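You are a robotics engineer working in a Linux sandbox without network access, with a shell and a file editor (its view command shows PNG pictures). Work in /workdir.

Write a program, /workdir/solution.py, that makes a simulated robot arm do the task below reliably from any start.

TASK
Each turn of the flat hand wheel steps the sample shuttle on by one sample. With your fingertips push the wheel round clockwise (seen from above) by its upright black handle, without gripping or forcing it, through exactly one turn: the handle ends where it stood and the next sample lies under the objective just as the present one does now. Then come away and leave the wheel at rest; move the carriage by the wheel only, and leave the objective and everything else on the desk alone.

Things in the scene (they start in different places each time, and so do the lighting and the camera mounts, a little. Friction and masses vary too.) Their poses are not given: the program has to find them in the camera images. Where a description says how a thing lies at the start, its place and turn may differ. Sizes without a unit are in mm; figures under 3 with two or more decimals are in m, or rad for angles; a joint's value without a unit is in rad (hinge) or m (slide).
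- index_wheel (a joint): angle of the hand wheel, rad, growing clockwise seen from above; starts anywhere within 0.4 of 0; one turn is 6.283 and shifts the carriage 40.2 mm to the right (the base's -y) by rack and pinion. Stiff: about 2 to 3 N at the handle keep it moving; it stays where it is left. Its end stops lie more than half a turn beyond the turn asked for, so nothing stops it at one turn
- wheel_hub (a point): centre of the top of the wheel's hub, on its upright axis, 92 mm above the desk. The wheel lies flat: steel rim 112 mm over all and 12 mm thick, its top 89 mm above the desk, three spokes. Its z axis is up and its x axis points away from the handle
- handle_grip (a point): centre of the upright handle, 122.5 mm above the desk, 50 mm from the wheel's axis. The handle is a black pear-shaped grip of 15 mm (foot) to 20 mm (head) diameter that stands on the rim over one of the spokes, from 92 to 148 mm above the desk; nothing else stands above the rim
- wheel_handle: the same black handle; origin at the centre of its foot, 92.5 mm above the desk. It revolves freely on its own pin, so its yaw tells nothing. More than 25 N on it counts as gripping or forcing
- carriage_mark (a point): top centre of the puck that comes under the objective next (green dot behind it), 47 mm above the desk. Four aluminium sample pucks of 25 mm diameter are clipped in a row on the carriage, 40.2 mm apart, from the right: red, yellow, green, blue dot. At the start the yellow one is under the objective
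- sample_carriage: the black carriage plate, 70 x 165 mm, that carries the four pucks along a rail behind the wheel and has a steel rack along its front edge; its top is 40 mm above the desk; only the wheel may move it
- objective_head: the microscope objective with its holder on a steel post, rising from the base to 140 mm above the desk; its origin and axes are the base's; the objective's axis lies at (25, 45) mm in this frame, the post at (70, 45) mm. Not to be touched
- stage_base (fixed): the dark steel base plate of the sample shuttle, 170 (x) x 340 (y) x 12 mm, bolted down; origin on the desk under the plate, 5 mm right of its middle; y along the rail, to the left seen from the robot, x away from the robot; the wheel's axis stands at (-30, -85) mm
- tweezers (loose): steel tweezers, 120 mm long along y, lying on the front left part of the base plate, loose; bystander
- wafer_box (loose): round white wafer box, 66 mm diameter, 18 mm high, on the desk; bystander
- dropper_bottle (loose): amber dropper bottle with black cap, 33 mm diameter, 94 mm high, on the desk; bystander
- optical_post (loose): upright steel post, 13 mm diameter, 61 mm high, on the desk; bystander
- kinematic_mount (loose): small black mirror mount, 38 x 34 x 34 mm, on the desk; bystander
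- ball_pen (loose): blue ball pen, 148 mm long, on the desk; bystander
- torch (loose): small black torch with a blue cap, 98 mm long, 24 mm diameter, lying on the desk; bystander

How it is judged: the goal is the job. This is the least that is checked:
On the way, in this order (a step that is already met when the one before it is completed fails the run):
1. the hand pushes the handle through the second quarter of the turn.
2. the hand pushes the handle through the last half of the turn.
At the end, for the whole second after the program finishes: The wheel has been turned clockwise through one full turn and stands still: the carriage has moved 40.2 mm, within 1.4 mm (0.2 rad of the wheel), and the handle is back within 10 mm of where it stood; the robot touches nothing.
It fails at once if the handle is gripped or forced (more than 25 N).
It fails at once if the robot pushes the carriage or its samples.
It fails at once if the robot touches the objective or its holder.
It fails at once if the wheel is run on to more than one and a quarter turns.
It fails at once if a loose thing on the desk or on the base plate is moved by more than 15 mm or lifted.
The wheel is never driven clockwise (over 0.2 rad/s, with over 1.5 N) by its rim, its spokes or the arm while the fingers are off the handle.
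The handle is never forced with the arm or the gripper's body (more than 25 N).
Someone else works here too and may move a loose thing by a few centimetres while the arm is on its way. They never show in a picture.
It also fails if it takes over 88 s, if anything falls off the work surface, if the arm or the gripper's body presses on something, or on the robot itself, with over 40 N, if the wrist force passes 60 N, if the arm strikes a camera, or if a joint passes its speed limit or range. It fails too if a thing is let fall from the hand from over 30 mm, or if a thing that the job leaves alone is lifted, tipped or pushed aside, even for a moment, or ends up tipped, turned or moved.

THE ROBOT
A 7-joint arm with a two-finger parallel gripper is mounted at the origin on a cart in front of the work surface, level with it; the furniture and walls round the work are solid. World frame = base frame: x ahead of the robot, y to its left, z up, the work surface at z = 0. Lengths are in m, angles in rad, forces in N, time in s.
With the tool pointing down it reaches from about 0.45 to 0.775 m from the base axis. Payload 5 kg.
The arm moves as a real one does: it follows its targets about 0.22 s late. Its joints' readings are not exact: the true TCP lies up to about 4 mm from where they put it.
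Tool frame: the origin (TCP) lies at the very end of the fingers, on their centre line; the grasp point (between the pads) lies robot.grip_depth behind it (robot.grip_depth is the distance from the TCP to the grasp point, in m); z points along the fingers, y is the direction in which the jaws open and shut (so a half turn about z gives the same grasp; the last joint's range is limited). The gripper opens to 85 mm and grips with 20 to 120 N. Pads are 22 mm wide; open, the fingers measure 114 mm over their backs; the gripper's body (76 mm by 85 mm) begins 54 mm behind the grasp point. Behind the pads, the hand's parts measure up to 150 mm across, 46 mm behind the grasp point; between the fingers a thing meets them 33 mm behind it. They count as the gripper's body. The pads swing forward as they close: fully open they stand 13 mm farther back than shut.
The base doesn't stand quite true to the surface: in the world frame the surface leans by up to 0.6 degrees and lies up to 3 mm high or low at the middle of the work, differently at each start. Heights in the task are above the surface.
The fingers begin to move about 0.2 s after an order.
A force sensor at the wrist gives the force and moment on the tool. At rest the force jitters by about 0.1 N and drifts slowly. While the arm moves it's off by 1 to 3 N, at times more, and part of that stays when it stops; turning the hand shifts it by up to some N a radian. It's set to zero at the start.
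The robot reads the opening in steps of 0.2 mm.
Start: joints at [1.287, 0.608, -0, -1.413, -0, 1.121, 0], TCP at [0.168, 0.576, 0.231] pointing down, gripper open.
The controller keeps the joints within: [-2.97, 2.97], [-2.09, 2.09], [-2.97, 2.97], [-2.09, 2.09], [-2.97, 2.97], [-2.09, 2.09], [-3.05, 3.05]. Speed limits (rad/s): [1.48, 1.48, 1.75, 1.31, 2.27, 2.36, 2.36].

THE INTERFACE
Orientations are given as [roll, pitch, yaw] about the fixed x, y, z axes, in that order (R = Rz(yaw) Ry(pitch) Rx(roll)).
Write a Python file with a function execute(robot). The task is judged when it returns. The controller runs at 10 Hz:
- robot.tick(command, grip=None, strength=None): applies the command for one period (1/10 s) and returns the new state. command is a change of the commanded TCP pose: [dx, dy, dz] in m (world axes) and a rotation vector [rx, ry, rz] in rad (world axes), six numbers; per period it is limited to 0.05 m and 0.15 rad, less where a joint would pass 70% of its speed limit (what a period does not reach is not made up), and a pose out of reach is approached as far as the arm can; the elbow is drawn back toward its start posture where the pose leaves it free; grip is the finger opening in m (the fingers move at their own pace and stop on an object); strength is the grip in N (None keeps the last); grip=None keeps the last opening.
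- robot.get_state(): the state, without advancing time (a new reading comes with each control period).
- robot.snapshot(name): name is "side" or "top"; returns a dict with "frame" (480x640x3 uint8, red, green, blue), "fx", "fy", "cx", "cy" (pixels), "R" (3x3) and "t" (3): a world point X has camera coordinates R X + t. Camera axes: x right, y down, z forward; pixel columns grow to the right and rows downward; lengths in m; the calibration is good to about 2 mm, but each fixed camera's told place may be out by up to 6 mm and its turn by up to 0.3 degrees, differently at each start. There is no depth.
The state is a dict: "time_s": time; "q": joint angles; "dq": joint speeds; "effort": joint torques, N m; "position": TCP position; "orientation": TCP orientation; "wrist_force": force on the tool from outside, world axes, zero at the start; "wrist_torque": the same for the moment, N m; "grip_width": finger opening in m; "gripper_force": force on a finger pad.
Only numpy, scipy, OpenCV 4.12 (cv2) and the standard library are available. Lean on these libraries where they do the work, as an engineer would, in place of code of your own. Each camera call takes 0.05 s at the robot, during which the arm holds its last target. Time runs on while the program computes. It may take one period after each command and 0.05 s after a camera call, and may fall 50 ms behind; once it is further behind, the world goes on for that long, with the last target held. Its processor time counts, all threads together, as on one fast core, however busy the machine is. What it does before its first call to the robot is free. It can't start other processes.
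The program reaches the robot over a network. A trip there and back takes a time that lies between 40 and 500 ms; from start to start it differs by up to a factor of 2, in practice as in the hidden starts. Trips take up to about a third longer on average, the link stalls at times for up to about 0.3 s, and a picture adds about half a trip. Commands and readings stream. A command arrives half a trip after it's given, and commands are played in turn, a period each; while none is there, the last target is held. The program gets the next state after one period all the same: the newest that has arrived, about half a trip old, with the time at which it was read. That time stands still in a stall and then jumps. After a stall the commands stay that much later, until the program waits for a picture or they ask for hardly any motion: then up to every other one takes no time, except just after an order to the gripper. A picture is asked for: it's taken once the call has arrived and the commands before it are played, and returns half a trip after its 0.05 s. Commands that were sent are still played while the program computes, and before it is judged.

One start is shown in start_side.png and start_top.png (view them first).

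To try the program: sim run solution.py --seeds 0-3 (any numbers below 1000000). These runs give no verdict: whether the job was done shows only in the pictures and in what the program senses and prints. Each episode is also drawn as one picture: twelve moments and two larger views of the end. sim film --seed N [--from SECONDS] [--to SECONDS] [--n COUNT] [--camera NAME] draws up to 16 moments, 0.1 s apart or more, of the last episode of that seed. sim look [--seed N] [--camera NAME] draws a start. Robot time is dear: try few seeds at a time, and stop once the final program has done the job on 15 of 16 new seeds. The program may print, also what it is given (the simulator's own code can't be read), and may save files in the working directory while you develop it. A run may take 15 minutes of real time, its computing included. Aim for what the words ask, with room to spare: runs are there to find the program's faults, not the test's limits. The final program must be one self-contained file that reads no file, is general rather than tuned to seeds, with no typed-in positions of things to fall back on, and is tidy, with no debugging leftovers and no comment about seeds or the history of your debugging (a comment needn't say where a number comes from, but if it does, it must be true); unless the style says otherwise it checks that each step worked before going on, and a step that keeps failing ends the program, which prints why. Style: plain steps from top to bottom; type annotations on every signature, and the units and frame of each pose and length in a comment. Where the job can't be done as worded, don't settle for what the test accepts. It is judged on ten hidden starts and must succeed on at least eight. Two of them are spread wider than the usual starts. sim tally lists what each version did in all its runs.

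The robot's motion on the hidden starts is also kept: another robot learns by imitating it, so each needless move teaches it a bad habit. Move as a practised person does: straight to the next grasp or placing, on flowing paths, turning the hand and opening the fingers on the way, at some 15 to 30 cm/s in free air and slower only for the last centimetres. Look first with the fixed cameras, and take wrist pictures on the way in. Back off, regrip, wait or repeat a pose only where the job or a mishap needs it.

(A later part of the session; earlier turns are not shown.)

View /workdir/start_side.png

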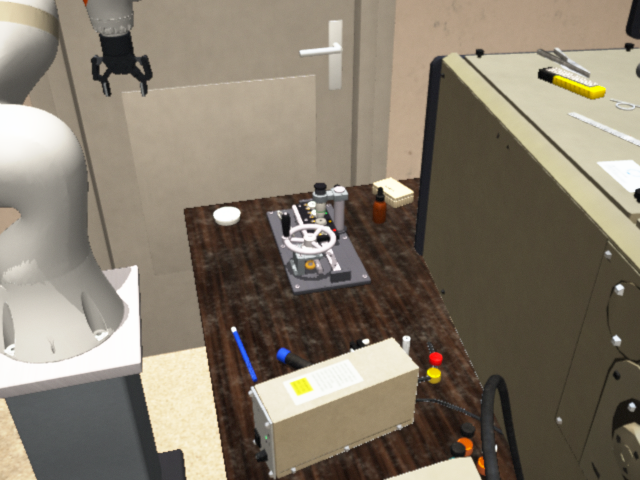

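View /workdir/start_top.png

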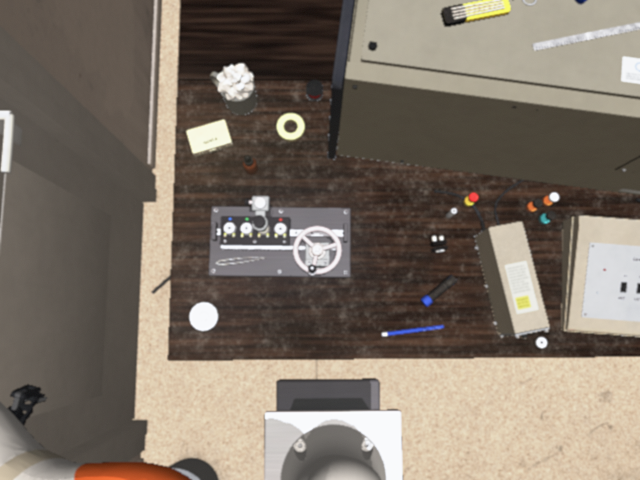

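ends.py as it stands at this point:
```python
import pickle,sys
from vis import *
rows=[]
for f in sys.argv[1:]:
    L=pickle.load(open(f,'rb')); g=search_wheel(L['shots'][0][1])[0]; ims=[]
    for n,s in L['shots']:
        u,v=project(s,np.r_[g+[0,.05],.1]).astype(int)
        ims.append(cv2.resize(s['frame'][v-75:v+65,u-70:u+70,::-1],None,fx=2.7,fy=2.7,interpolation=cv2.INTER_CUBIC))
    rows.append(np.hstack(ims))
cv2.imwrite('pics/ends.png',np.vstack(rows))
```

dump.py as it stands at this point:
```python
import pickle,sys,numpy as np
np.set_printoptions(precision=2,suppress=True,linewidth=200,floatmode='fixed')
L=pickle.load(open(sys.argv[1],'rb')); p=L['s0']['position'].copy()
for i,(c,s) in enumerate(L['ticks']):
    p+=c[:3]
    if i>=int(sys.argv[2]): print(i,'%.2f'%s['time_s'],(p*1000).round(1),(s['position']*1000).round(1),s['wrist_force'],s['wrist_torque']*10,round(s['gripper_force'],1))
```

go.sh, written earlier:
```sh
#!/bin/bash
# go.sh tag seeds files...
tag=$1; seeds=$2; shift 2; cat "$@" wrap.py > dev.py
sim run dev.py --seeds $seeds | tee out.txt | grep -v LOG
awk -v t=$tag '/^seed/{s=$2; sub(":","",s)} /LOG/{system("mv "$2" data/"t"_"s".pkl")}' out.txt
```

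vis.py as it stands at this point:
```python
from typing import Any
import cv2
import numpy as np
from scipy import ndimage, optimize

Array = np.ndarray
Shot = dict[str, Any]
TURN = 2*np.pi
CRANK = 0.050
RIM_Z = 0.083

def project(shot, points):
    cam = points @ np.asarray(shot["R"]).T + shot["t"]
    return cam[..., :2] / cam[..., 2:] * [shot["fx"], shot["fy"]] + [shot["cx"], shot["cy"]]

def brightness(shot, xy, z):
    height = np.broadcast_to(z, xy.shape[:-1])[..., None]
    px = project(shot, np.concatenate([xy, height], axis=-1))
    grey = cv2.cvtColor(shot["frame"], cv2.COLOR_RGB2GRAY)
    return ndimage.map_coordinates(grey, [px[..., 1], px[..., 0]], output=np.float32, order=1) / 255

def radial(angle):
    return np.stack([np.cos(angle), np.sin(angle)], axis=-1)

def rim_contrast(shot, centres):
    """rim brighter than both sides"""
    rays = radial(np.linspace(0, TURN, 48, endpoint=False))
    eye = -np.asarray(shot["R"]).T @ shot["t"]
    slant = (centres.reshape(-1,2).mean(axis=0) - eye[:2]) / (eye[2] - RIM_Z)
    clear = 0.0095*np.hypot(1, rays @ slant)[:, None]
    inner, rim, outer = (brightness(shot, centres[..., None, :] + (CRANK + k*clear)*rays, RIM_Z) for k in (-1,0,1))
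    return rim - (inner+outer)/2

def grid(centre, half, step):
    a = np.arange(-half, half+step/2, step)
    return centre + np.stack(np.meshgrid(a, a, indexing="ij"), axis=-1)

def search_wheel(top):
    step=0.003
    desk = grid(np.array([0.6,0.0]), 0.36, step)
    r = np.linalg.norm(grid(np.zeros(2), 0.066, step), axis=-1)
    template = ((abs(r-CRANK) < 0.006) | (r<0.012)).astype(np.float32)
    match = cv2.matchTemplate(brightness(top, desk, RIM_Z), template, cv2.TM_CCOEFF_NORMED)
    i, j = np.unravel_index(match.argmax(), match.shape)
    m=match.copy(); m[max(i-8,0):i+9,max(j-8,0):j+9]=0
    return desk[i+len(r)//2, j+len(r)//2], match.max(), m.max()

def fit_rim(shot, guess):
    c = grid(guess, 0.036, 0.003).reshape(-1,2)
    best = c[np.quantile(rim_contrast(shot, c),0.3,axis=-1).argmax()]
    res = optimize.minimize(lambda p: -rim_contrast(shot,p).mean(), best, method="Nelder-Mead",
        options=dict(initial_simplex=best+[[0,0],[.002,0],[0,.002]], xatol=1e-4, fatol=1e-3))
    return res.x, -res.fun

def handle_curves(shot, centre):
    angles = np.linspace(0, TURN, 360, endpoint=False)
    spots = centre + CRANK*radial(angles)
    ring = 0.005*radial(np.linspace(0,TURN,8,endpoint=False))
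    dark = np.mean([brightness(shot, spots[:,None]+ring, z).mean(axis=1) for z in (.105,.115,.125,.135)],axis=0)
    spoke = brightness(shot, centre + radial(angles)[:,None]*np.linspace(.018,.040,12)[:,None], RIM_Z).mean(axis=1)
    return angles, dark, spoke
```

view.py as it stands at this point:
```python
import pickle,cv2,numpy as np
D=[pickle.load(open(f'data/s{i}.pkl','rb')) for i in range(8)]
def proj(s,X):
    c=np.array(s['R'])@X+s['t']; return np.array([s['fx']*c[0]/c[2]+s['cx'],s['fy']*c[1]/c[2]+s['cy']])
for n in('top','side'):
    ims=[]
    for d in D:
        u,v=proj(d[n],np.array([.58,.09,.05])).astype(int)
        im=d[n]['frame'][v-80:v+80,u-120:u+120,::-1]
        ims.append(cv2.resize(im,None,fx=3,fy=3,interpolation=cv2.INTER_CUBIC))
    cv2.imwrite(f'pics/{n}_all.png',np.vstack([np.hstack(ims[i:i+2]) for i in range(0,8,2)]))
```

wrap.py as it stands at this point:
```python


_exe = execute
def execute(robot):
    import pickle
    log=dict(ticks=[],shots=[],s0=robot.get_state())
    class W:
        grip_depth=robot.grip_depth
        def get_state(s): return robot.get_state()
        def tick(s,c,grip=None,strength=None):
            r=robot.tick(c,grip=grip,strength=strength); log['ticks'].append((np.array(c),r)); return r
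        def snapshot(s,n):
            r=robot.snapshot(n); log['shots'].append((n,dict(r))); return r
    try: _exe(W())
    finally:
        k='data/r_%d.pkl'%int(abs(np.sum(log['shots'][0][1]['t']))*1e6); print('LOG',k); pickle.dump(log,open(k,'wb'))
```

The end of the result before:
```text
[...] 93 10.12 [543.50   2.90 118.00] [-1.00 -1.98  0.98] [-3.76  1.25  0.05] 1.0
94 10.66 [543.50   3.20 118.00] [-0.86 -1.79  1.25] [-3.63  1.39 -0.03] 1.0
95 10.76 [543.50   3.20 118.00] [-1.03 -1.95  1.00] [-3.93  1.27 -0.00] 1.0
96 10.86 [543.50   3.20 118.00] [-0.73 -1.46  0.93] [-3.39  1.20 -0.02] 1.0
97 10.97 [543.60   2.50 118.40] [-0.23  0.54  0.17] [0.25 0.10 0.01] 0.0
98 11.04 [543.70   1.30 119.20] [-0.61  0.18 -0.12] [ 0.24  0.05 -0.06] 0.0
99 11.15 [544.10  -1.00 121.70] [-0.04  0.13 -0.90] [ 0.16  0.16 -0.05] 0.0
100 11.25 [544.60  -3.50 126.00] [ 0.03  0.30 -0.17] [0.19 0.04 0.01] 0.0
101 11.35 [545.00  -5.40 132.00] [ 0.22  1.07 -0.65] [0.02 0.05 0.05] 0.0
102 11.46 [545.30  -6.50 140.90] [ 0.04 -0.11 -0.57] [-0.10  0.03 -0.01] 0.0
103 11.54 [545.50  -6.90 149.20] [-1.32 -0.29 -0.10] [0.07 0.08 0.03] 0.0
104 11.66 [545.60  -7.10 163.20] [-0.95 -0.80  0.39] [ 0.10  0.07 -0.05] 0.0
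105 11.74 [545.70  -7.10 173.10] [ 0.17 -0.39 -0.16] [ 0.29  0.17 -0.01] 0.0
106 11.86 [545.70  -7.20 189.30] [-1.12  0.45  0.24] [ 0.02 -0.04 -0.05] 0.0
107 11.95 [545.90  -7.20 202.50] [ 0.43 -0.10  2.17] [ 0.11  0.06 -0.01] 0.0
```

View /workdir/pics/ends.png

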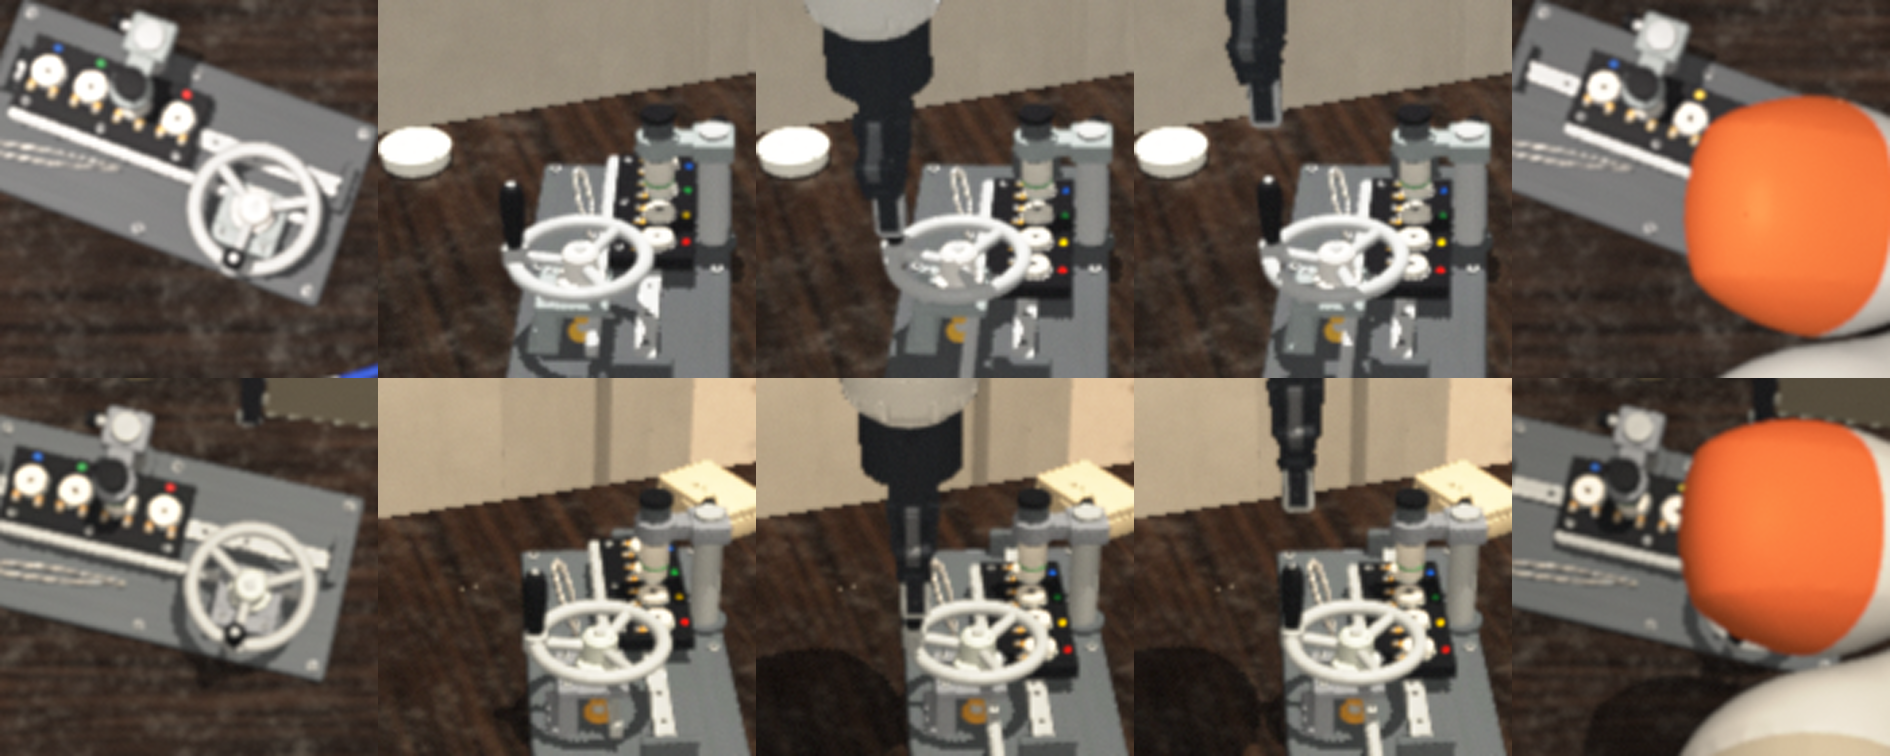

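```bash
cd /workdir; cat > solution.py <<'E'
"""Step the sample shuttle on by one sample: push its hand wheel through one clockwise turn.

The shut fingertips come down behind the handle and run once round the wheel's axis. They stop
where they first felt the handle, so the end of the turn does not rest on the cameras' calibration.

Lengths are in m, angles in rad, forces in N, times in s. Points and rotations are in the world
(base) frame. A "bearing" is an angle about the wheel's axis from world +x, growing clockwise seen
from above; it is not wrapped, so it counts turns.
"""
from dataclasses import dataclass
from typing import Any

import cv2
import numpy as np
from scipy import interpolate, ndimage, optimize
from scipy.spatial.transform import Rotation, Slerp

Array = np.ndarray

TURN = 2 * np.pi
PERIOD = 0.1                  # s, control period
TRIES = 3

# The wheel. Radii are from its axis, heights above the desk.
CRANK = 0.050                 # m, radius of the handle's path and of the rim's centre line
RIM_HALF = 0.006              # m, half the rim's thickness
RIM_Z = 0.083                 # m, height of the rim's centre line
HUB_RADIUS = 0.012            # m
HANDLE_Z = 0.1225             # m, height of the handle's centre
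SPOKE_PITCH = TURN / 3        # rad
MIN_RIM_CONTRAST = 0.15       # share of white
MIN_SPOKE_CONTRAST = 0.06     # share of white
TURN_TOLERANCE = 0.1          # rad, 5 mm at the handle

# The path of the fingertips (the TCP).
TRACK_RADIUS = 0.055          # m from the axis: on the tangent behind the handle
PUSH_Z = 0.120                # m, world z: pads level with the handle's head, well above the rim
CLEAR_Z = 0.210               # m, world z: above the handle and the objective
LAND_BEHIND = 0.85            # rad of bearing behind the handle: leaves a gap of about 2 cm
BACK_OFF = 0.010              # m, away from the handle while rising
DESCENT_RUN = 0.08            # m before the landing spot at which the path bends down
TOOL_LENGTH = 0.30            # m, wrist joint to TCP
WRIST_REACH = (0.435, 0.650)  # m from the base axis: the band the wrist is kept in
FREE_SPEED = 0.28             # m/s
PUSH_SPEED = 0.10             # m/s
TOUCH_SPEED = 0.03            # m/s
STOP_SPEED = 0.01             # m/s
FREE_ACCEL = 0.4              # m/s^2
PUSH_ACCEL = 0.15             # m/s^2

# Touch.
SENSOR_LEVER = 0.17           # m, wrist sensor to pads
TOUCH_FORCE = 1.0             # N
JAM_FORCE = 12.0              # N
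LANDED_WITHIN = 0.005         # m above PUSH_Z
TOUCH_SLACK = 0.05            # rad, the most the touch is put past the last free reading
LOST_AFTER = 0.4              # rad of bearing without contact


class StepFailed(Exception):
    """A step did not work; the message says why."""


def radial(bearing: float | Array) -> Array:
    """Unit world xy vectors pointing out from the wheel's axis."""
    return np.stack([np.cos(bearing), -np.sin(bearing)], axis=-1)


def tangent(bearing: float | Array) -> Array:
    """Unit world xy vectors along the clockwise motion."""
    return radial(bearing + TURN / 4)


def nearest(angle: float, to: float, period: float = TURN) -> float:
    """The angle (rad), shifted by whole periods to lie nearest `to`."""
    return float(angle + period * np.round((to - angle) / period))


def grid(centre: Array, half: float, step: float) -> Array:
    """A square grid of world xy points (m), shape (n, n, 2)."""
    ticks = np.arange(-half, half + step / 2, step)
    return centre + np.stack(np.meshgrid(ticks, ticks, indexing="ij"), axis=-1)


# ---------------------------------------------------------------- seeing

class View:
    """One picture from a fixed camera."""

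    def __init__(self, shot: dict[str, Any]) -> None:
        self.grey = cv2.cvtColor(shot["frame"], cv2.COLOR_RGB2GRAY).astype(np.float32) / 255
        self.rotation = np.asarray(shot["R"])                # world to camera
        self.eye = -self.rotation.T @ np.asarray(shot["t"])  # m, world
        self.focal = np.array([shot["fx"], shot["fy"]])      # px
        self.middle = np.array([shot["cx"], shot["cy"]])     # px

    def brightness(self, xy: Array, z: float) -> Array:
        """Brightness (0 to 1) seen at world points xy (m, shape (..., 2)) at height z (m)."""
        cam = (np.insert(xy, 2, z, axis=-1) - self.eye) @ self.rotation.T
        px = cam[..., :2] / cam[..., 2:] * self.focal + self.middle
        return ndimage.map_coordinates(self.grey, [px[..., 1], px[..., 0]], order=1)


@dataclass
class Wheel:
    """The wheel as the cameras see it at the start."""
    axis: Array        # m, world xy, from both cameras
    handle: float      # rad, bearing of the handle
    side_axis: Array   # m, world xy, as the side camera alone sees it
    side_spoke: float  # rad, bearing of a spoke, as the side camera sees it


def search_wheel(top: View) -> Array:
    """Rough world xy (m) of the axis: the best ring-and-hub match in the area ahead of the arm."""
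    step = 0.003  # m
    area = grid(np.array([np.mean(WRIST_REACH), 0.0]), 0.36, step)
    radius = np.linalg.norm(grid(np.zeros(2), 0.066, step), axis=-1)
    template = ((abs(radius - CRANK) < RIM_HALF) | (radius < HUB_RADIUS)).astype(np.float32)
    match = cv2.matchTemplate(top.brightness(area, RIM_Z), template, cv2.TM_CCOEFF_NORMED)
    column, row = cv2.minMaxLoc(match)[3]
    return area[row + len(template) // 2, column + len(template) // 2]


def fit_rim(view: View, guess: Array) -> Array:
    """World xy (m) of the centre of the bright rim near `guess` (m, world xy)."""
    rays = radial(np.linspace(0, TURN, 48, endpoint=False))
    slant = (guess - view.eye[:2]) / (view.eye[2] - RIM_Z)
    beside = 1.6 * RIM_HALF * np.hypot(1, rays @ slant)[:, None]  # m; the rim looks wider aslant

    def contrast(centres: Array) -> Array:
        inner, rim, outer = (view.brightness(centres[..., None, :] + radius * rays, RIM_Z)
                             for radius in (CRANK - beside, CRANK, CRANK + beside))
        return rim - (inner + outer) / 2

    candidates = grid(guess, 0.036, 0.003).reshape(-1, 2)
    best = candidates[np.quantile(contrast(candidates), 0.3, axis=-1).argmax()]
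    simplex = best + 0.002 * np.array([[0, 0], [1, 0], [0, 1]])
    fit = optimize.minimize(lambda centre: -contrast(centre).mean(), best, method="Nelder-Mead",
                            options={"initial_simplex": simplex, "xatol": 1e-4, "fatol": 1e-3})
    if -fit.fun < MIN_RIM_CONTRAST:
        raise StepFailed("the wheel's rim cannot be made out")
    return fit.x


def find_spoke(view: View, axis: Array) -> float:
    """Bearing (rad) of one of the three bright spokes about `axis` (m, world xy)."""
    bearings = np.linspace(0, TURN, 720, endpoint=False)
    radii = np.linspace(HUB_RADIUS + RIM_HALF, CRANK - 1.6 * RIM_HALF, 12)[:, None]
    lines = axis + radii * radial(bearings)[:, None]
    beside = 0.008 * tangent(bearings)[:, None]  # m, just off a spoke
    left, spoke, right = (view.brightness(lines + side * beside, RIM_Z) for side in (-1, 0, 1))
    contrast = (spoke - (left + right) / 2).mean(axis=1).reshape(3, -1).mean(axis=0)
    contrast = ndimage.gaussian_filter1d(contrast, 4, mode="wrap")
    if contrast.max() < MIN_SPOKE_CONTRAST:
        raise StepFailed("the wheel's spokes cannot be made out")
    return float(bearings[contrast.argmax()])


def find_handle(top: View, axis: Array) -> float:
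    """Bearing (rad) of the handle about `axis` (m, world xy): the spoke whose end is dark."""
    spokes = find_spoke(top, axis) + SPOKE_PITCH * np.arange(3)
    arcs = axis + CRANK * radial(spokes[:, None] + np.linspace(-0.2, 0.2, 21))
    ends = np.quantile(top.brightness(arcs, RIM_Z + RIM_HALF), 0.3, axis=1)
    darkest, second, _ = np.argsort(ends)
    if ends[darkest] > 0.85 * ends[second]:
        raise StepFailed("the black handle cannot be made out")
    return float(spokes[darkest])


def fuse_axis(sightings: list[tuple[View, Array]]) -> Array:
    """World xy (m) at rim height nearest to every camera's line of sight to the axis."""
    rows, values = [], []
    for view, xy in sightings:
        ray = np.append(xy, RIM_Z) - view.eye
        across = (np.eye(3) - np.outer(ray, ray) / (ray @ ray))[:, :2]
        rows.append(across)
        values.append(across @ xy)
    return np.linalg.lstsq(np.vstack(rows), np.concatenate(values), rcond=None)[0]


def locate_wheel(robot: Any) -> Wheel:
    """Find the wheel and its handle with both fixed cameras."""
    for _ in range(TRIES):
        top, side = View(robot.snapshot("top")), View(robot.snapshot("side"))
        try:
            top_axis = fit_rim(top, search_wheel(top))
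            side_axis = fit_rim(side, top_axis)
            return Wheel(fuse_axis([(top, top_axis), (side, side_axis)]),
                         find_handle(top, top_axis), side_axis, find_spoke(side, side_axis))
        except StepFailed as failure:
            reason = failure
    raise reason


def measure_turn(robot: Any, wheel: Wheel, felt: float) -> float:
    """The turn so far (rad). The spokes give it up to thirds of a turn; `felt` picks the third."""
    for _ in range(TRIES):
        try:
            spoke = find_spoke(View(robot.snapshot("side")), wheel.side_axis)
            return nearest(spoke - wheel.side_spoke, felt, SPOKE_PITCH)
        except StepFailed as failure:
            reason = failure
    raise reason


# ---------------------------------------------------------------- moving

class Hand:
    """The shut gripper: its commanded TCP pose and the newest state."""

    def __init__(self, robot: Any) -> None:
        self.robot = robot
        self.state = robot.get_state()
        self.position = np.array(self.state["position"])                       # m, world
        self.rotation = Rotation.from_euler("xyz", self.state["orientation"])  # tool to world

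    def step(self, position: Array, rotation: Rotation) -> None:
        """Command a TCP pose (m, world) for one period."""
        turn = (rotation * self.rotation.inv()).as_rotvec()
        command = np.concatenate([position - self.position, turn])
        self.state = self.robot.tick(command, grip=0.0, strength=20.0)
        self.position, self.rotation = position, rotation

    def follow(self, path: Array, rotation: Rotation, end_speed: float) -> None:
        """Run along TCP points (m, world), turning on the way, and arrive at `end_speed` (m/s)."""
        along = np.append(0, np.linalg.norm(np.diff(path, axis=0), axis=1).cumsum())
        length = along[-1]
        point_at = interpolate.make_interp_spline(along, path, k=1)
        rotation_at = Slerp([0, 0.85 * length, length],
                            Rotation.concatenate([self.rotation, rotation, rotation]))
        gone = speed = 0.0
        while gone < length:
            braking = np.sqrt(end_speed ** 2 + FREE_ACCEL * (length - gone))
            speed = min(speed + FREE_ACCEL * PERIOD, FREE_SPEED, braking)
            gone = min(gone + speed * PERIOD, length)
            self.step(point_at(gone), rotation_at(gone))

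    def pad_force(self) -> Array:
        """World xy force (N) the pads exert, from the wrist moment: it is steadier than the force."""
        moment = self.state["wrist_torque"]
        return np.array([moment[1], -moment[0]]) / SENSOR_LEVER


@dataclass
class Push:
    """How one stroke went."""
    stop: float | None  # rad, bearing of the TCP that ends the turn; None before any touch
    felt: float         # rad, bearing covered in contact
    force: Array        # N, world xy, the pads' force at the last contact
    mishap: str         # empty if the stroke ran to its end


def track_point(centre: Array, bearing: float) -> Array:
    """TCP position (m, world) at a bearing (rad) on the track about `centre` (m, world xy)."""
    return np.append(centre + TRACK_RADIUS * radial(bearing), PUSH_Z)


def pushing_rotation(wheel: Wheel) -> Rotation:
    """Tool to world: fingers down, the back of one square to the handle where the turn ends.

    At a very near or far wheel the hand leans, which keeps the elbow off its limit and the wrist
    away from the furniture behind the work.
    """
    reach = np.linalg.norm(wheel.axis)  # m from the base axis
    wrist = np.clip(reach, WRIST_REACH[0] + TRACK_RADIUS, WRIST_REACH[1] - TRACK_RADIUS)
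    leftward = np.array([-wheel.axis[1], wheel.axis[0], 0.0]) / reach
    lean = Rotation.from_rotvec(np.arctan2(wrist - reach, TOOL_LENGTH) * leftward)
    return lean * Rotation.from_euler("xyz", [np.pi, 0.0, nearest(-wheel.handle, 0.0, np.pi)])


def come_down_at(hand: Hand, landing: Array, rotation: Rotation) -> None:
    """Swing about the robot's base, above everything, and curve down to `landing` (m, world)."""
    # Control points are (radius m, azimuth rad, z m) about the base axis.
    start, end = (np.array([np.hypot(x, y), np.arctan2(y, x), z])
                  for x, y, z in (hand.position, landing))
    above = np.append(end[:2], CLEAR_Z)
    span = np.linalg.norm(landing[:2] - hand.position[:2])
    before = above + (start - above) * 2 * DESCENT_RUN / max(span, 4 * DESCENT_RUN)
    spline = interpolate.BSpline([0, 0, 0, 0.5, 1, 1, 1], [start, before, above, end], 2)
    radius, azimuth, z = spline(np.linspace(0, 1, 200)).T
    path = np.column_stack([radius * np.cos(azimuth), radius * np.sin(azimuth), z])
    hand.follow(path, rotation, TOUCH_SPEED)


def push_round(hand: Hand, centre: Array, start: float, stop: float | None) -> Push:
    """Push along the track about `centre` (m, world xy) from bearing `start` to `stop` (rad).

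    Without a `stop`, the stroke ends one turn on from where it first touches the handle.
    """
    target = bearing = free = start  # rad: commanded, measured, last measured before the touch
    first = last = None              # rad, bearings of the first and the latest contact
    zero, contact = hand.pad_force(), np.zeros(2)
    speed, mishap = TOUCH_SPEED, ""
    while not mishap and (stop is None or target < stop):
        end = np.inf if stop is None else stop
        braking = np.sqrt(STOP_SPEED ** 2 + PUSH_ACCEL * TRACK_RADIUS * (end - target))
        cruise = TOUCH_SPEED if first is None else PUSH_SPEED
        speed = min(speed + PUSH_ACCEL * PERIOD, cruise, braking)
        target = min(target + speed * PERIOD / TRACK_RADIUS, end)
        hand.step(track_point(centre, target), hand.rotation)

        x, y, height = hand.state["position"] - np.append(centre, PUSH_Z)
        bearing = nearest(np.arctan2(-y, x), bearing)
        force = hand.pad_force() - zero
        if np.linalg.norm(hand.state["wrist_force"]) > JAM_FORCE:
            mishap = "the fingers met too much resistance"
        elif height > LANDED_WITHIN:
            zero = hand.pad_force()
        elif np.linalg.norm(force) > TOUCH_FORCE:
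            if first is None:
                first = free + min((bearing - free) / 2, TOUCH_SLACK)
            if stop is None:
                stop = first + TURN
            last, contact = bearing, force
        elif first is None:
            free = bearing
        elif bearing - last > LOST_AFTER:
            mishap = "the fingers slipped off the handle"
        if first is None and target - start > 2 * LAND_BEHIND:
            mishap = "the fingers did not meet the handle"
    return Push(stop, 0.0 if first is None else last - first, contact, mishap)


def come_away(hand: Hand, centre: Array) -> None:
    """Ease back along the track about `centre` (m, world xy) and rise clear of the handle."""
    hand.step(hand.position, hand.rotation)  # the lagging arm finishes its stroke
    x, y = hand.position[:2] - centre
    behind = hand.position[:2] - BACK_OFF * tangent(np.arctan2(-y, x))
    corners = [hand.position, np.append(behind, PUSH_Z), np.append(behind, CLEAR_Z)]
    path = interpolate.BSpline([0, 0, 0, 1, 1, 1], corners, 2)(np.linspace(0, 1, 60))
    hand.follow(path, hand.rotation, STOP_SPEED)


# ---------------------------------------------------------------- the job

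def turn_wheel(robot: Any) -> float:
    """Turn the wheel once and return the turn seen afterwards (rad)."""
    # 1. Find the wheel, and centre the TCP's track (m, world xy) so that the pads circle its axis.
    wheel = locate_wheel(robot)
    rotation = pushing_rotation(wheel)
    centre = wheel.axis + rotation.apply([0.0, 0.0, robot.grip_depth])[:2]
    hand = Hand(robot)

    turned, stop = 0.0, None
    for _ in range(TRIES):
        # 2. Come down behind the handle, shutting the fingers on the way.
        start = wheel.handle + turned - LAND_BEHIND
        come_down_at(hand, track_point(centre, start), rotation)

        # 3. Push it round and come away.
        push = push_round(hand, centre, start, stop)
        come_away(hand, centre)
        if push.stop is None:
            raise StepFailed(push.mishap)

        # 4. Check the turn with the side camera.
        turned = measure_turn(robot, wheel, turned + push.felt)
        if abs(turned - TURN) <= TURN_TOLERANCE:
            return turned
        if turned > TURN:
            raise StepFailed(f"the wheel stands {turned - TURN:.2f} rad past one turn")

        # 5. Short of a turn: move the track toward where the handle was felt, or push farther.
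        print(f"{TURN - turned:.2f} rad to go: {push.mishap or 'the stroke ended short'}")
        if push.mishap:
            shift = BACK_OFF * push.force / max(np.linalg.norm(push.force), TOUCH_FORCE)
            centre = centre + shift
            stop = push.stop - shift @ tangent(push.stop) / TRACK_RADIUS
        else:
            stop = push.stop + TURN - turned
    raise StepFailed(f"the turn is still {TURN - turned:.2f} rad short after {TRIES} strokes")


def execute(robot: Any) -> None:
    """Do the job and print how it ended."""
    try:
        print(f"Done: the wheel was turned {turn_wheel(robot):.3f} rad clockwise.")
    except StepFailed as failure:
        print(f"Stopped: {failure}.")
E
cat > t2.py <<'E'
from solution import *
import pickle,glob,time
np.set_printoptions(precision=3,suppress=True)
def curve(view,axis):
    b=np.linspace(0,TURN,720,endpoint=False); r=np.linspace(.018,.0404,12)[:,None]; l=axis+r*radial(b)[:,None]; s=.008*tangent(b)[:,None]
    A,B,C=(view.brightness(l+k*s,RIM_Z) for k in(-1,0,1)); c=ndimage.gaussian_filter1d((B-(A+C)/2).mean(1).reshape(3,-1).mean(0),4,mode='wrap')
    c=np.roll(c,-c.argmax()); return np.array([c[0],c[30:-30].max()])
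def rep(top,side):
    ta=fit_rim(top,search_wheel(top)); sa=fit_rim(side,ta)
    sp=find_spoke(top,ta)+SPOKE_PITCH*np.arange(3)
    e=np.sort(np.quantile(top.brightness(ta+CRANK*radial(sp[:,None]+np.linspace(-.2,.2,21)),.089),.3,axis=1))
    h=find_handle(top,ta)
    print(ta,((sa-ta)*1000).round(),'h %.3f side-top %.3f'%(h,nearest(find_spoke(side,sa),h,SPOKE_PITCH)-h),e,curve(top,ta),curve(side,sa)); return sa
if __name__=='__main__':
  for i in range(8):
    d=pickle.load(open(f'data/s{i}.pkl','rb')); rep(View(d['top']),View(d['side']))
  for i in range(2):
    V=[View(s) for n,s in pickle.load(open(f'data/a_{i}.pkl','rb'))['shots']]; sa=rep(V[0],V[1]); print(find_spoke(V[3],sa)-find_spoke(V[1],sa),curve(V[3],sa))
E
python3 t2.py
```

```text
[ 0.495 -0.002] [-6.  8.] h 3.526 side-top 0.000 [0.308 0.953 0.966] [0.27  0.039] [0.158 0.03 ]
[0.593 0.01 ] [  9. -11.] h 3.430 side-top 0.044 [0.138 0.88  0.883] [0.325 0.038] [0.258 0.066]
[0.527 0.065] [-3. 13.] h 2.906 side-top 0.044 [0.264 0.944 0.945] [0.287 0.044] [0.28  0.101]
[0.484 0.03 ] [-1. -3.] h 2.993 side-top 0.044 [0.406 0.935 0.951] [0.202 0.088] [0.237 0.016]
[ 0.546 -0.058] [8. 5.] h 3.613 side-top 0.009 [0.194 0.981 0.982] [0.244 0.086] [0.18 0.1 ]
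[0.618 0.03 ] [ 1. 13.] h 2.670 side-top 0.009 [0.247 0.979 0.982] [0.269 0.112] [0.222 0.075]
[ 0.532 -0.075] [ 9. 15.] h 3.098 side-top -0.017 [0.271 0.949 0.955] [0.305 0.052] [0.258 0.027]
[0.482 0.001] [-4. 11.] h 3.272 side-top 0.052 [0.351 0.9   0.911] [0.253 0.104] [0.16  0.061]
[ 0.495 -0.002] [-6.  8.] h 3.526 side-top 0.000 [0.308 0.953 0.966] [0.27  0.039] [0.158 0.03 ]
0.12217304763960302 [0.154 0.037]
[0.593 0.01 ] [  9. -11.] h 3.430 side-top 0.044 [0.138 0.88  0.883] [0.325 0.038] [0.258 0.066]
0.12217304763960324 [0.278 0.039]
```

```bash
cd /workdir; cat > ev.py <<'E'
from solution import *
import pickle,sys
def blue(s,g):
    v=View(s); f=s['frame'].astype(np.float32); v.grey=(f[...,2]-f[...,:2].mean(-1))/255
    G=grid(g+[.06,.18],.13,.0005); b=ndimage.gaussian_filter(v.brightness(G,.041),2); p=G[np.unravel_index(b.argmax(),b.shape)]
    w=np.clip(b-.4*b.max(),0,None)*(np.linalg.norm(G-p,axis=-1)<.008); return (G*w[...,None]).sum((0,1))/w.sum(),b.max()
for f in sys.argv[1:]:
    L=pickle.load(open(f,'rb')); S=L['shots']; top=View(S[0][1]); g=fit_rim(top,search_wheel(top))
    (a,qa),(b,qb)=blue(S[0][1],g),blue(S[-1][1],g)
    T=[s for c,s in L['ticks']]; P=np.array([s['position'] for s in T]); M=np.array([s['wrist_torque'][:2] for s in T]); t=np.array([s['time_s'] for s in T]); q=np.array([s['q'] for s in T])
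    low=np.where(P[:,2]<.125)[0]; F=np.linalg.norm(M[low]-M[low[0]-1],axis=1)/.17; on=np.where(F>1)[0]
    print(f,g.round(3),'h %.2f'%find_handle(top,g),('carr %.1f (%.2f %.2f)'%(1000*np.linalg.norm(a-b),qa,qb) if S[-1][0]=='top' else ''),'gap %.0f'%(1000*np.linalg.norm(P[low[on[0]],:2]-P[low[0]-2,:2])),'free<%.2f'%F[:max(1,on[0]-1)].max(),'F %.1f/%.1f/%.1f'%(F[on[0]+1:on[-1]].min(),np.median(F[on]),F.max()),'dt %.2f'%np.diff(t).max(),'q4 %.2f'%q[:,3].min())
E
sed -i "s/    try: _exe(W())/    try: _exe(W()); W().snapshot('top')/" wrap.py
./go.sh b 2-7 solution.py; python3 ev.py data/b_*.pkl; python3 ends.py data/b_{2,3,5,7}.pkl
```

View /workdir/pics/ends.png

```text
seed 2: ran (13.0 s)
  peaks (forces smoothed over 0.04 s; joint_speed as a share of its limit): {'wrist_N': 4.57, 'joint_speed': 0.3}
  printed:
    Done: the wheel was turned 6.274 rad clockwise.
seed 3: ran (13.37 s)
  peaks (forces smoothed over 0.04 s; joint_speed as a share of its limit): {'wrist_N': 4.09, 'joint_speed': 0.3}
  printed:
    Done: the wheel was turned 6.318 rad clockwise.
seed 4: ran (13.07 s)
  peaks (forces smoothed over 0.04 s; joint_speed as a share of its limit): {'wrist_N': 3.55, 'joint_speed': 0.3}
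  printed:
    Done: the wheel was turned 6.248 rad clockwise.
seed 5: ran (17.37 s)
  peaks (forces smoothed over 0.04 s; joint_speed as a share of its limit): {'wrist_N': 3.47, 'joint_speed': 0.3}
  printed:
    0.10 rad to go: the stroke ended short
    Done: the wheel was turned 6.327 rad clockwise.
seed 6: ran (13.42 s)
  peaks (forces smoothed over 0.04 s; joint_speed as a share of its limit): {'wrist_N': 4.25, 'joint_speed': 0.31}
  printed:
    Done: the wheel was turned 6.336 rad clockwise.
seed 7: ran (24.45 s)
  peaks (forces smoothed over 0.04 s; joint_speed as a share of its limit): {'wrist_N': 3.86, 'joint_speed': 0.32}
  printed:
    1.27 rad to go: the stroke ended short
    1.26 rad to go: the fingers did not meet the handle
    1.26 rad to go: the fingers did not meet the handle
    Stopped: the turn is still 1.26 rad short after 3 strokes.
seed 2 drawn, picture: /workdir/pics/film_16_2.png
seed 3 drawn, picture: /workdir/pics/film_16_3.png
seed 4 drawn, picture: /workdir/pics/film_16_4.png
seed 5 drawn, picture: /workdir/pics/film_16_5.png
seed 6 drawn, picture: /workdir/pics/film_16_6.png
seed 7 drawn, picture: /workdir/pics/film_16_7.png
6 run
data/b_2.pkl [0.527 0.065] h 2.91 carr 40.1 (0.34 0.35) gap 19 free<0.17 F 2.0/3.0/6.3 dt 0.21 q4 -1.89
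data/b_3.pkl [0.484 0.03 ] h 2.99 carr 40.0 (0.34 0.32) gap 31 free<0.16 F 2.5/3.1/4.0 dt 0.17 q4 -2.01
data/b_4.pkl [ 0.546 -0.058] h 3.61 carr 39.6 (0.45 0.39) gap 20 free<0.14 F 2.3/3.0/4.0 dt 0.23 q4 -1.83
data/b_5.pkl [0.618 0.03 ] h 2.67 carr 40.8 (0.47 0.38) gap 22 free<0.47 F 0.0/2.9/4.0 dt 0.64 q4 -1.68
data/b_6.pkl [ 0.532 -0.075] h 3.10 carr 40.3 (0.37 0.35) gap 25 free<0.19 F 2.2/3.0/5.5 dt 0.24 q4 -1.86
data/b_7.pkl [0.482 0.001] h 3.27 carr 40.9 (0.45 0.41) gap 19 free<0.15 F 0.0/2.9/3.7 dt 0.51 q4 -2.01
Traceback (most recent call last):
  File "/workdir/ends.py", line 10, in <module>
    cv2.imwrite('pics/ends.png',np.vstack(rows))
                                ~~~~~~~~~^^^^^^
ValueError: all the input array dimensions except for the concatenation axis must match exactly, but along dimension 1, the array at index 0 has size 1512 and the array at index 2 has size 1890
```

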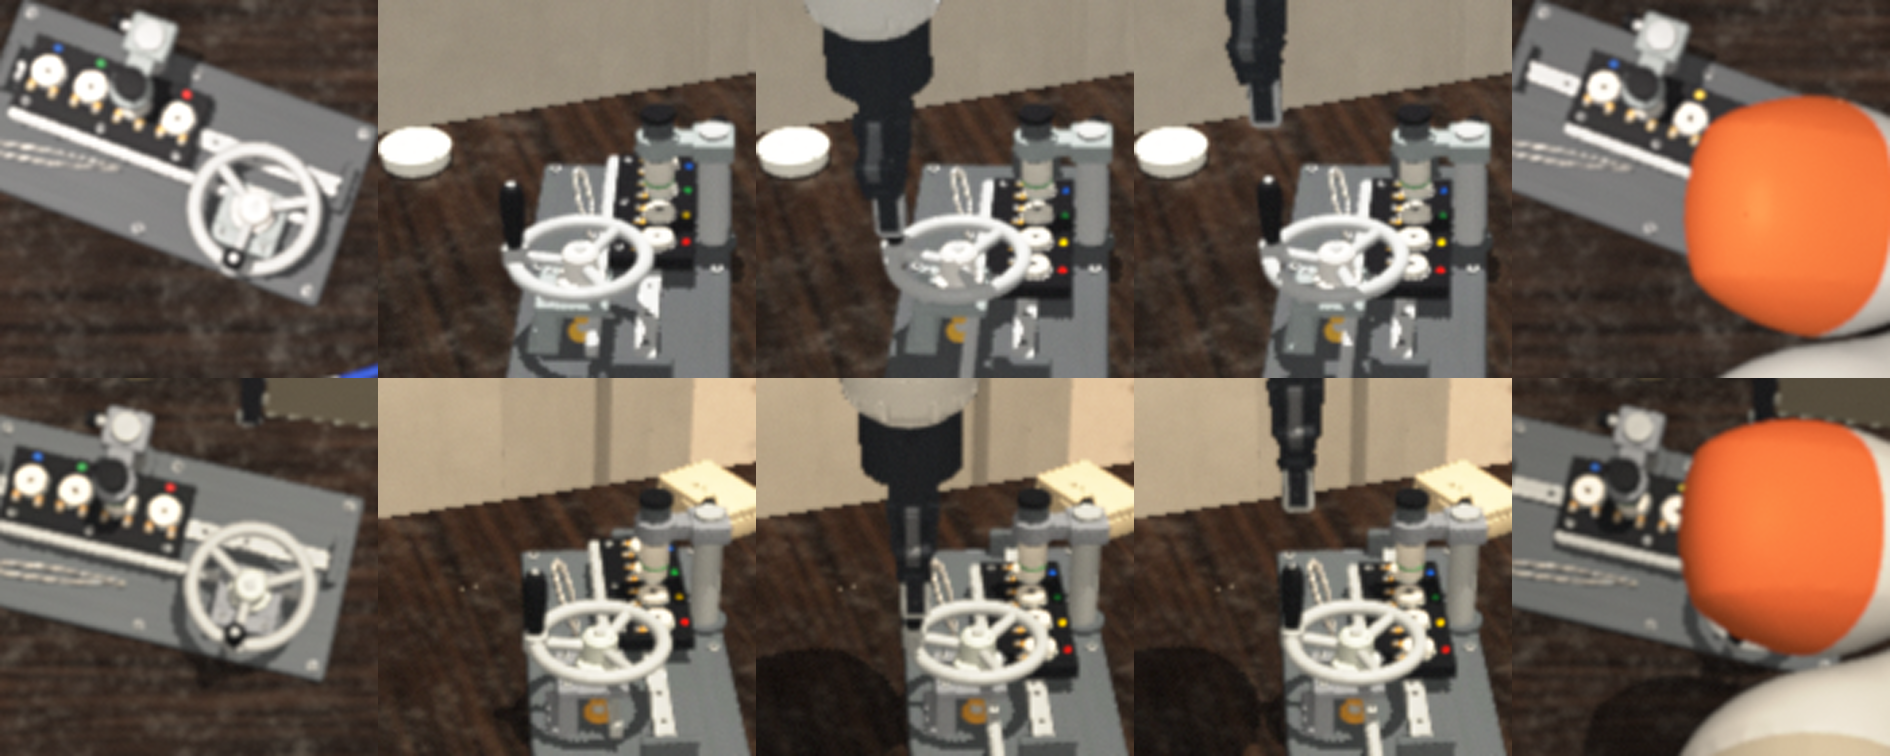

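```bash
cd /workdir; cat > e2.py <<'E'
from t2 import *
import sys
rows=[]
for f in sys.argv[1:]:
    V=[View(s) for n,s in pickle.load(open(f,'rb'))['shots']]; sa=rep(V[0],V[1]); print(find_spoke(V[2],sa)-find_spoke(V[1],sa),curve(V[2],sa)); ims=[]
    for v in V[1:3]:
        c=(np.r_[sa,.1]-v.eye)@v.rotation.T; u,w=(c[:2]/c[2]*v.focal+v.middle).astype(int)
        ims.append(cv2.resize(v.grey[w-32:w+32,u-38:u+38],None,fx=6,fy=6,interpolation=cv2.INTER_CUBIC))
    rows.append(np.hstack(ims))
cv2.imwrite('pics/ends.png',np.clip(np.vstack([np.hstack(rows[i:i+2]) for i in range(0,len(rows),2)])*255,0,255).astype(np.uint8))
E
python3 e2.py data/b_*.pkl; python3 dump.py data/b_5.pkl 38 | sed -n '1,22p;48,72p'
```

View /workdir/pics/ends.png

```text
[0.527 0.065] [-3. 13.] h 2.906 side-top 0.044 [0.264 0.944 0.945] [0.287 0.044] [0.28  0.101]
-0.00872664625997166 [0.215 0.14 ]
[0.484 0.03 ] [-1. -3.] h 2.993 side-top 0.044 [0.406 0.935 0.951] [0.202 0.088] [0.237 0.016]
0.03490658503988664 [0.117 0.04 ]
[ 0.546 -0.058] [8. 5.] h 3.613 side-top 0.009 [0.194 0.981 0.982] [0.244 0.086] [0.18 0.1 ]
-0.03490658503988664 [0.197 0.092]
[0.618 0.03 ] [ 1. 13.] h 2.670 side-top 0.009 [0.247 0.979 0.982] [0.269 0.112] [0.222 0.075]
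-0.10471975511965981 [0.132 0.037]
[ 0.532 -0.075] [ 9. 15.] h 3.098 side-top -0.017 [0.271 0.949 0.955] [0.305 0.052] [0.258 0.027]
0.05235987755982985 [0.163 0.097]
[0.482 0.001] [-4. 11.] h 3.272 side-top 0.052 [0.351 0.9   0.911] [0.253 0.104] [0.16  0.061]
0.8290313946973067 [0.092 0.065]
38 4.79 [605.60 -20.50 120.00] [606.00 -12.60 159.30] [-0.92 -1.21 -0.78] [-0.59  0.65  0.12] 0.0
39 4.88 [602.70 -19.70 120.00] [606.00 -16.00 149.40] [-1.24  0.20 -0.55] [-0.41  0.72  0.01] 0.0
40 4.97 [599.90 -18.70 120.00] [605.80 -18.20 139.70] [-0.55  0.56 -1.03] [ 0.04  0.76 -0.18] 0.0
41 5.03 [597.10 -17.60 120.00] [605.80 -19.20 133.70] [ 0.67  0.68 -0.50] [ 0.11  0.65 -0.12] 0.0
42 5.19 [594.40 -16.30 120.00] [605.50 -20.20 124.10] [ 0.96 -0.24 -0.21] [ 0.06  0.81 -0.06] 0.0
43 5.26 [591.80 -14.90 120.00] [605.00 -20.20 122.30] [ 1.04 -0.33 -0.07] [-0.00  0.54 -0.08] 0.0
44 5.38 [589.20 -13.30 120.00] [603.00 -19.70 120.80] [ 0.47 -0.05 -0.30] [-0.15  0.35 -0.07] 0.0
45 5.48 [586.70 -11.60 120.00] [600.50 -18.90 120.30] [ 0.70 -0.79 -0.71] [-0.64  0.38  0.12] 0.0
46 5.59 [584.40  -9.80 120.00] [597.70 -17.70 120.10] [ 1.19 -0.37 -0.56] [-0.61  0.40  0.04] 0.0
47 5.68 [582.10  -7.80 120.00] [595.30 -16.60 120.10] [ 0.60 -0.72 -0.09] [-0.30  0.67  0.04] 0.0
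48 5.78 [579.90  -5.80 120.00] [592.70 -15.20 120.00] [ 0.60 -0.33  0.65] [-0.19  0.70  0.04] 0.0
49 5.88 [577.90  -3.60 120.00] [590.30 -13.80 120.00] [-0.01 -0.66  0.51] [-0.02  0.78 -0.09] 0.0
50 5.98 [576.00  -1.30 120.00] [587.60 -12.10 120.00] [ 0.35 -0.29  0.54] [-0.09  0.64 -0.11] 0.0
51 6.08 [574.20   1.20 120.00] [585.30 -10.40 120.00] [ 1.70 -1.81 -0.26] [-3.05 -1.10 -0.26] 0.8
52 6.19 [571.80   4.90 120.00] [582.80  -8.40 120.00] [ 1.24 -2.76 -0.48] [-4.01 -1.30 -0.28] 1.1
53 6.28 [569.00  10.30 120.00] [581.00  -6.70 120.00] [ 1.26 -1.62 -0.72] [-4.06 -1.81 -0.46] 1.1
54 6.39 [566.40  17.30 120.00] [578.60  -4.10 120.00] [ 1.23 -1.92 -0.29] [-3.95 -1.43 -0.40] 1.1
55 6.50 [564.60  26.10 120.00] [576.50  -1.60 120.00] [ 2.75 -2.45 -0.45] [-3.95 -2.36 -0.61] 1.2
56 6.60 [564.30  36.10 120.00] [574.40   1.20 120.00] [ 1.74 -2.40 -0.44] [-4.62 -1.94 -0.41] 1.2
57 6.70 [565.80  46.00 120.00] [572.00   5.20 120.00] [ 1.26 -2.44  1.49] [-4.98 -1.20 -0.61] 1.2
58 6.79 [569.10  55.40 120.00] [569.70  10.00 120.00] [ 0.37 -3.53  0.05] [-5.26 -0.42 -0.42] 1.2
59 6.89 [574.00  64.10 120.00] [567.40  16.70 120.00] [-0.13 -2.40  0.31] [-4.76  1.61 -0.32] 1.2
85 9.48 [599.60 -18.60 120.00] [638.10 -17.60 120.00] [ 2.07 -0.06 -1.52] [ 0.98 -4.08  0.06] 1.2
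86 9.59 [595.10 -16.70 120.00] [629.20 -20.20 120.10] [ 1.26 -1.09 -0.15] [-0.64 -3.14 -0.08] 1.0
87 9.70 [591.50 -14.80 120.00] [622.10 -21.40 120.10] [3.67 0.80 0.19] [ 1.83 -5.23 -0.33] 1.4
88 9.77 [588.80 -13.10 120.00] [618.00 -21.40 120.10] [ 3.95 -0.78  0.26] [ 0.86 -5.37 -0.23] 1.4
89 9.89 [586.90 -11.70 120.00] [610.10 -20.70 120.10] [ 2.19 -0.31  0.29] [-1.26 -3.95 -0.31] 1.2
90 9.99 [586.30 -11.40 120.00] [604.30 -19.60 120.10] [ 2.45 -1.56  0.02] [-2.51 -3.36 -0.32] 1.1
91 10.10 [586.30 -11.40 120.00] [598.80 -17.80 120.10] [ 1.66 -1.44  0.79] [-3.26 -2.48 -0.35] 1.1
92 10.20 [588.70 -13.10 122.40] [594.70 -16.10 120.10] [ 1.47 -1.75  0.56] [-3.76 -1.50 -0.32] 1.1
93 10.26 [590.80 -14.70 129.90] [592.70 -15.10 120.10] [ 1.13 -2.80  0.06] [-4.13 -1.36 -0.16] 1.1
94 10.40 [592.30 -15.80 141.80] [589.00 -13.00 120.10] [ 1.09 -1.91  0.02] [-3.66 -1.61 -0.31] 1.0
95 10.49 [593.40 -16.60 157.70] [587.70 -12.20 120.10] [ 1.16 -1.24  0.27] [-3.40 -1.49 -0.41] 1.0
96 10.58 [593.90 -17.00 172.20] [587.20 -12.10 120.30] [ 1.14 -1.64 -1.83] [-3.46 -1.02 -0.27] 0.9
97 10.68 [594.20 -17.20 184.50] [587.90 -12.50 121.90] [-0.24  0.44 -0.93] [ 0.04  0.67 -0.14] 0.0
98 10.79 [594.30 -17.30 194.70] [589.50 -13.70 127.20] [ 0.75  0.07 -1.11] [-0.06  1.02 -0.03] 0.0
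99 10.90 [594.40 -17.30 202.60] [591.20 -14.90 137.10] [-0.74 -0.22 -0.46] [-0.05  0.82 -0.00] 0.0
100 10.99 [594.40 -17.30 208.10] [592.50 -15.80 148.40] [ 0.40 -0.24  0.08] [-0.14  0.66 -0.11] 0.0
101 11.10 [594.40 -17.30 210.00] [593.50 -16.50 162.90] [ 0.73  0.37 -0.18] [-0.06  0.55 -0.02] 0.0
102 11.74 [598.20 -18.30 210.00] [594.40 -17.30 209.00] [ 0.21 -0.36 -0.13] [-0.06  0.86  0.17] 0.0
103 11.83 [606.00 -20.30 210.00] [594.40 -17.40 209.50] [-0.15 -0.21  0.13] [-0.14  0.92  0.03] 0.0
104 11.91 [609.40 -21.20 199.60] [594.40 -17.30 209.80] [-0.06 -0.51 -0.08] [-0.17  0.89  0.08] 0.0
105 12.01 [610.40 -21.40 183.70] [594.60 -17.40 209.90] [-0.17  0.04 -0.03] [0.08 1.00 0.02] 0.0
106 12.13 [610.90 -21.60 167.40] [597.20 -18.00 210.00] [0.61 0.10 0.40] [-0.15  0.84 -0.03] 0.0
107 12.23 [611.10 -21.60 153.30] [601.70 -19.10 209.00] [ 0.79 -0.16  2.03] [-0.11  0.50 -0.13] 0.0
108 12.34 [611.20 -21.70 141.40] [606.10 -20.30 202.70] [-0.04  0.20  1.90] [-0.19  0.72  0.13] 0.0
109 12.44 [611.20 -21.70 131.70] [608.60 -20.90 191.60] [ 0.47 -0.25  0.64] [-0.19  0.24 -0.01] 0.0
```

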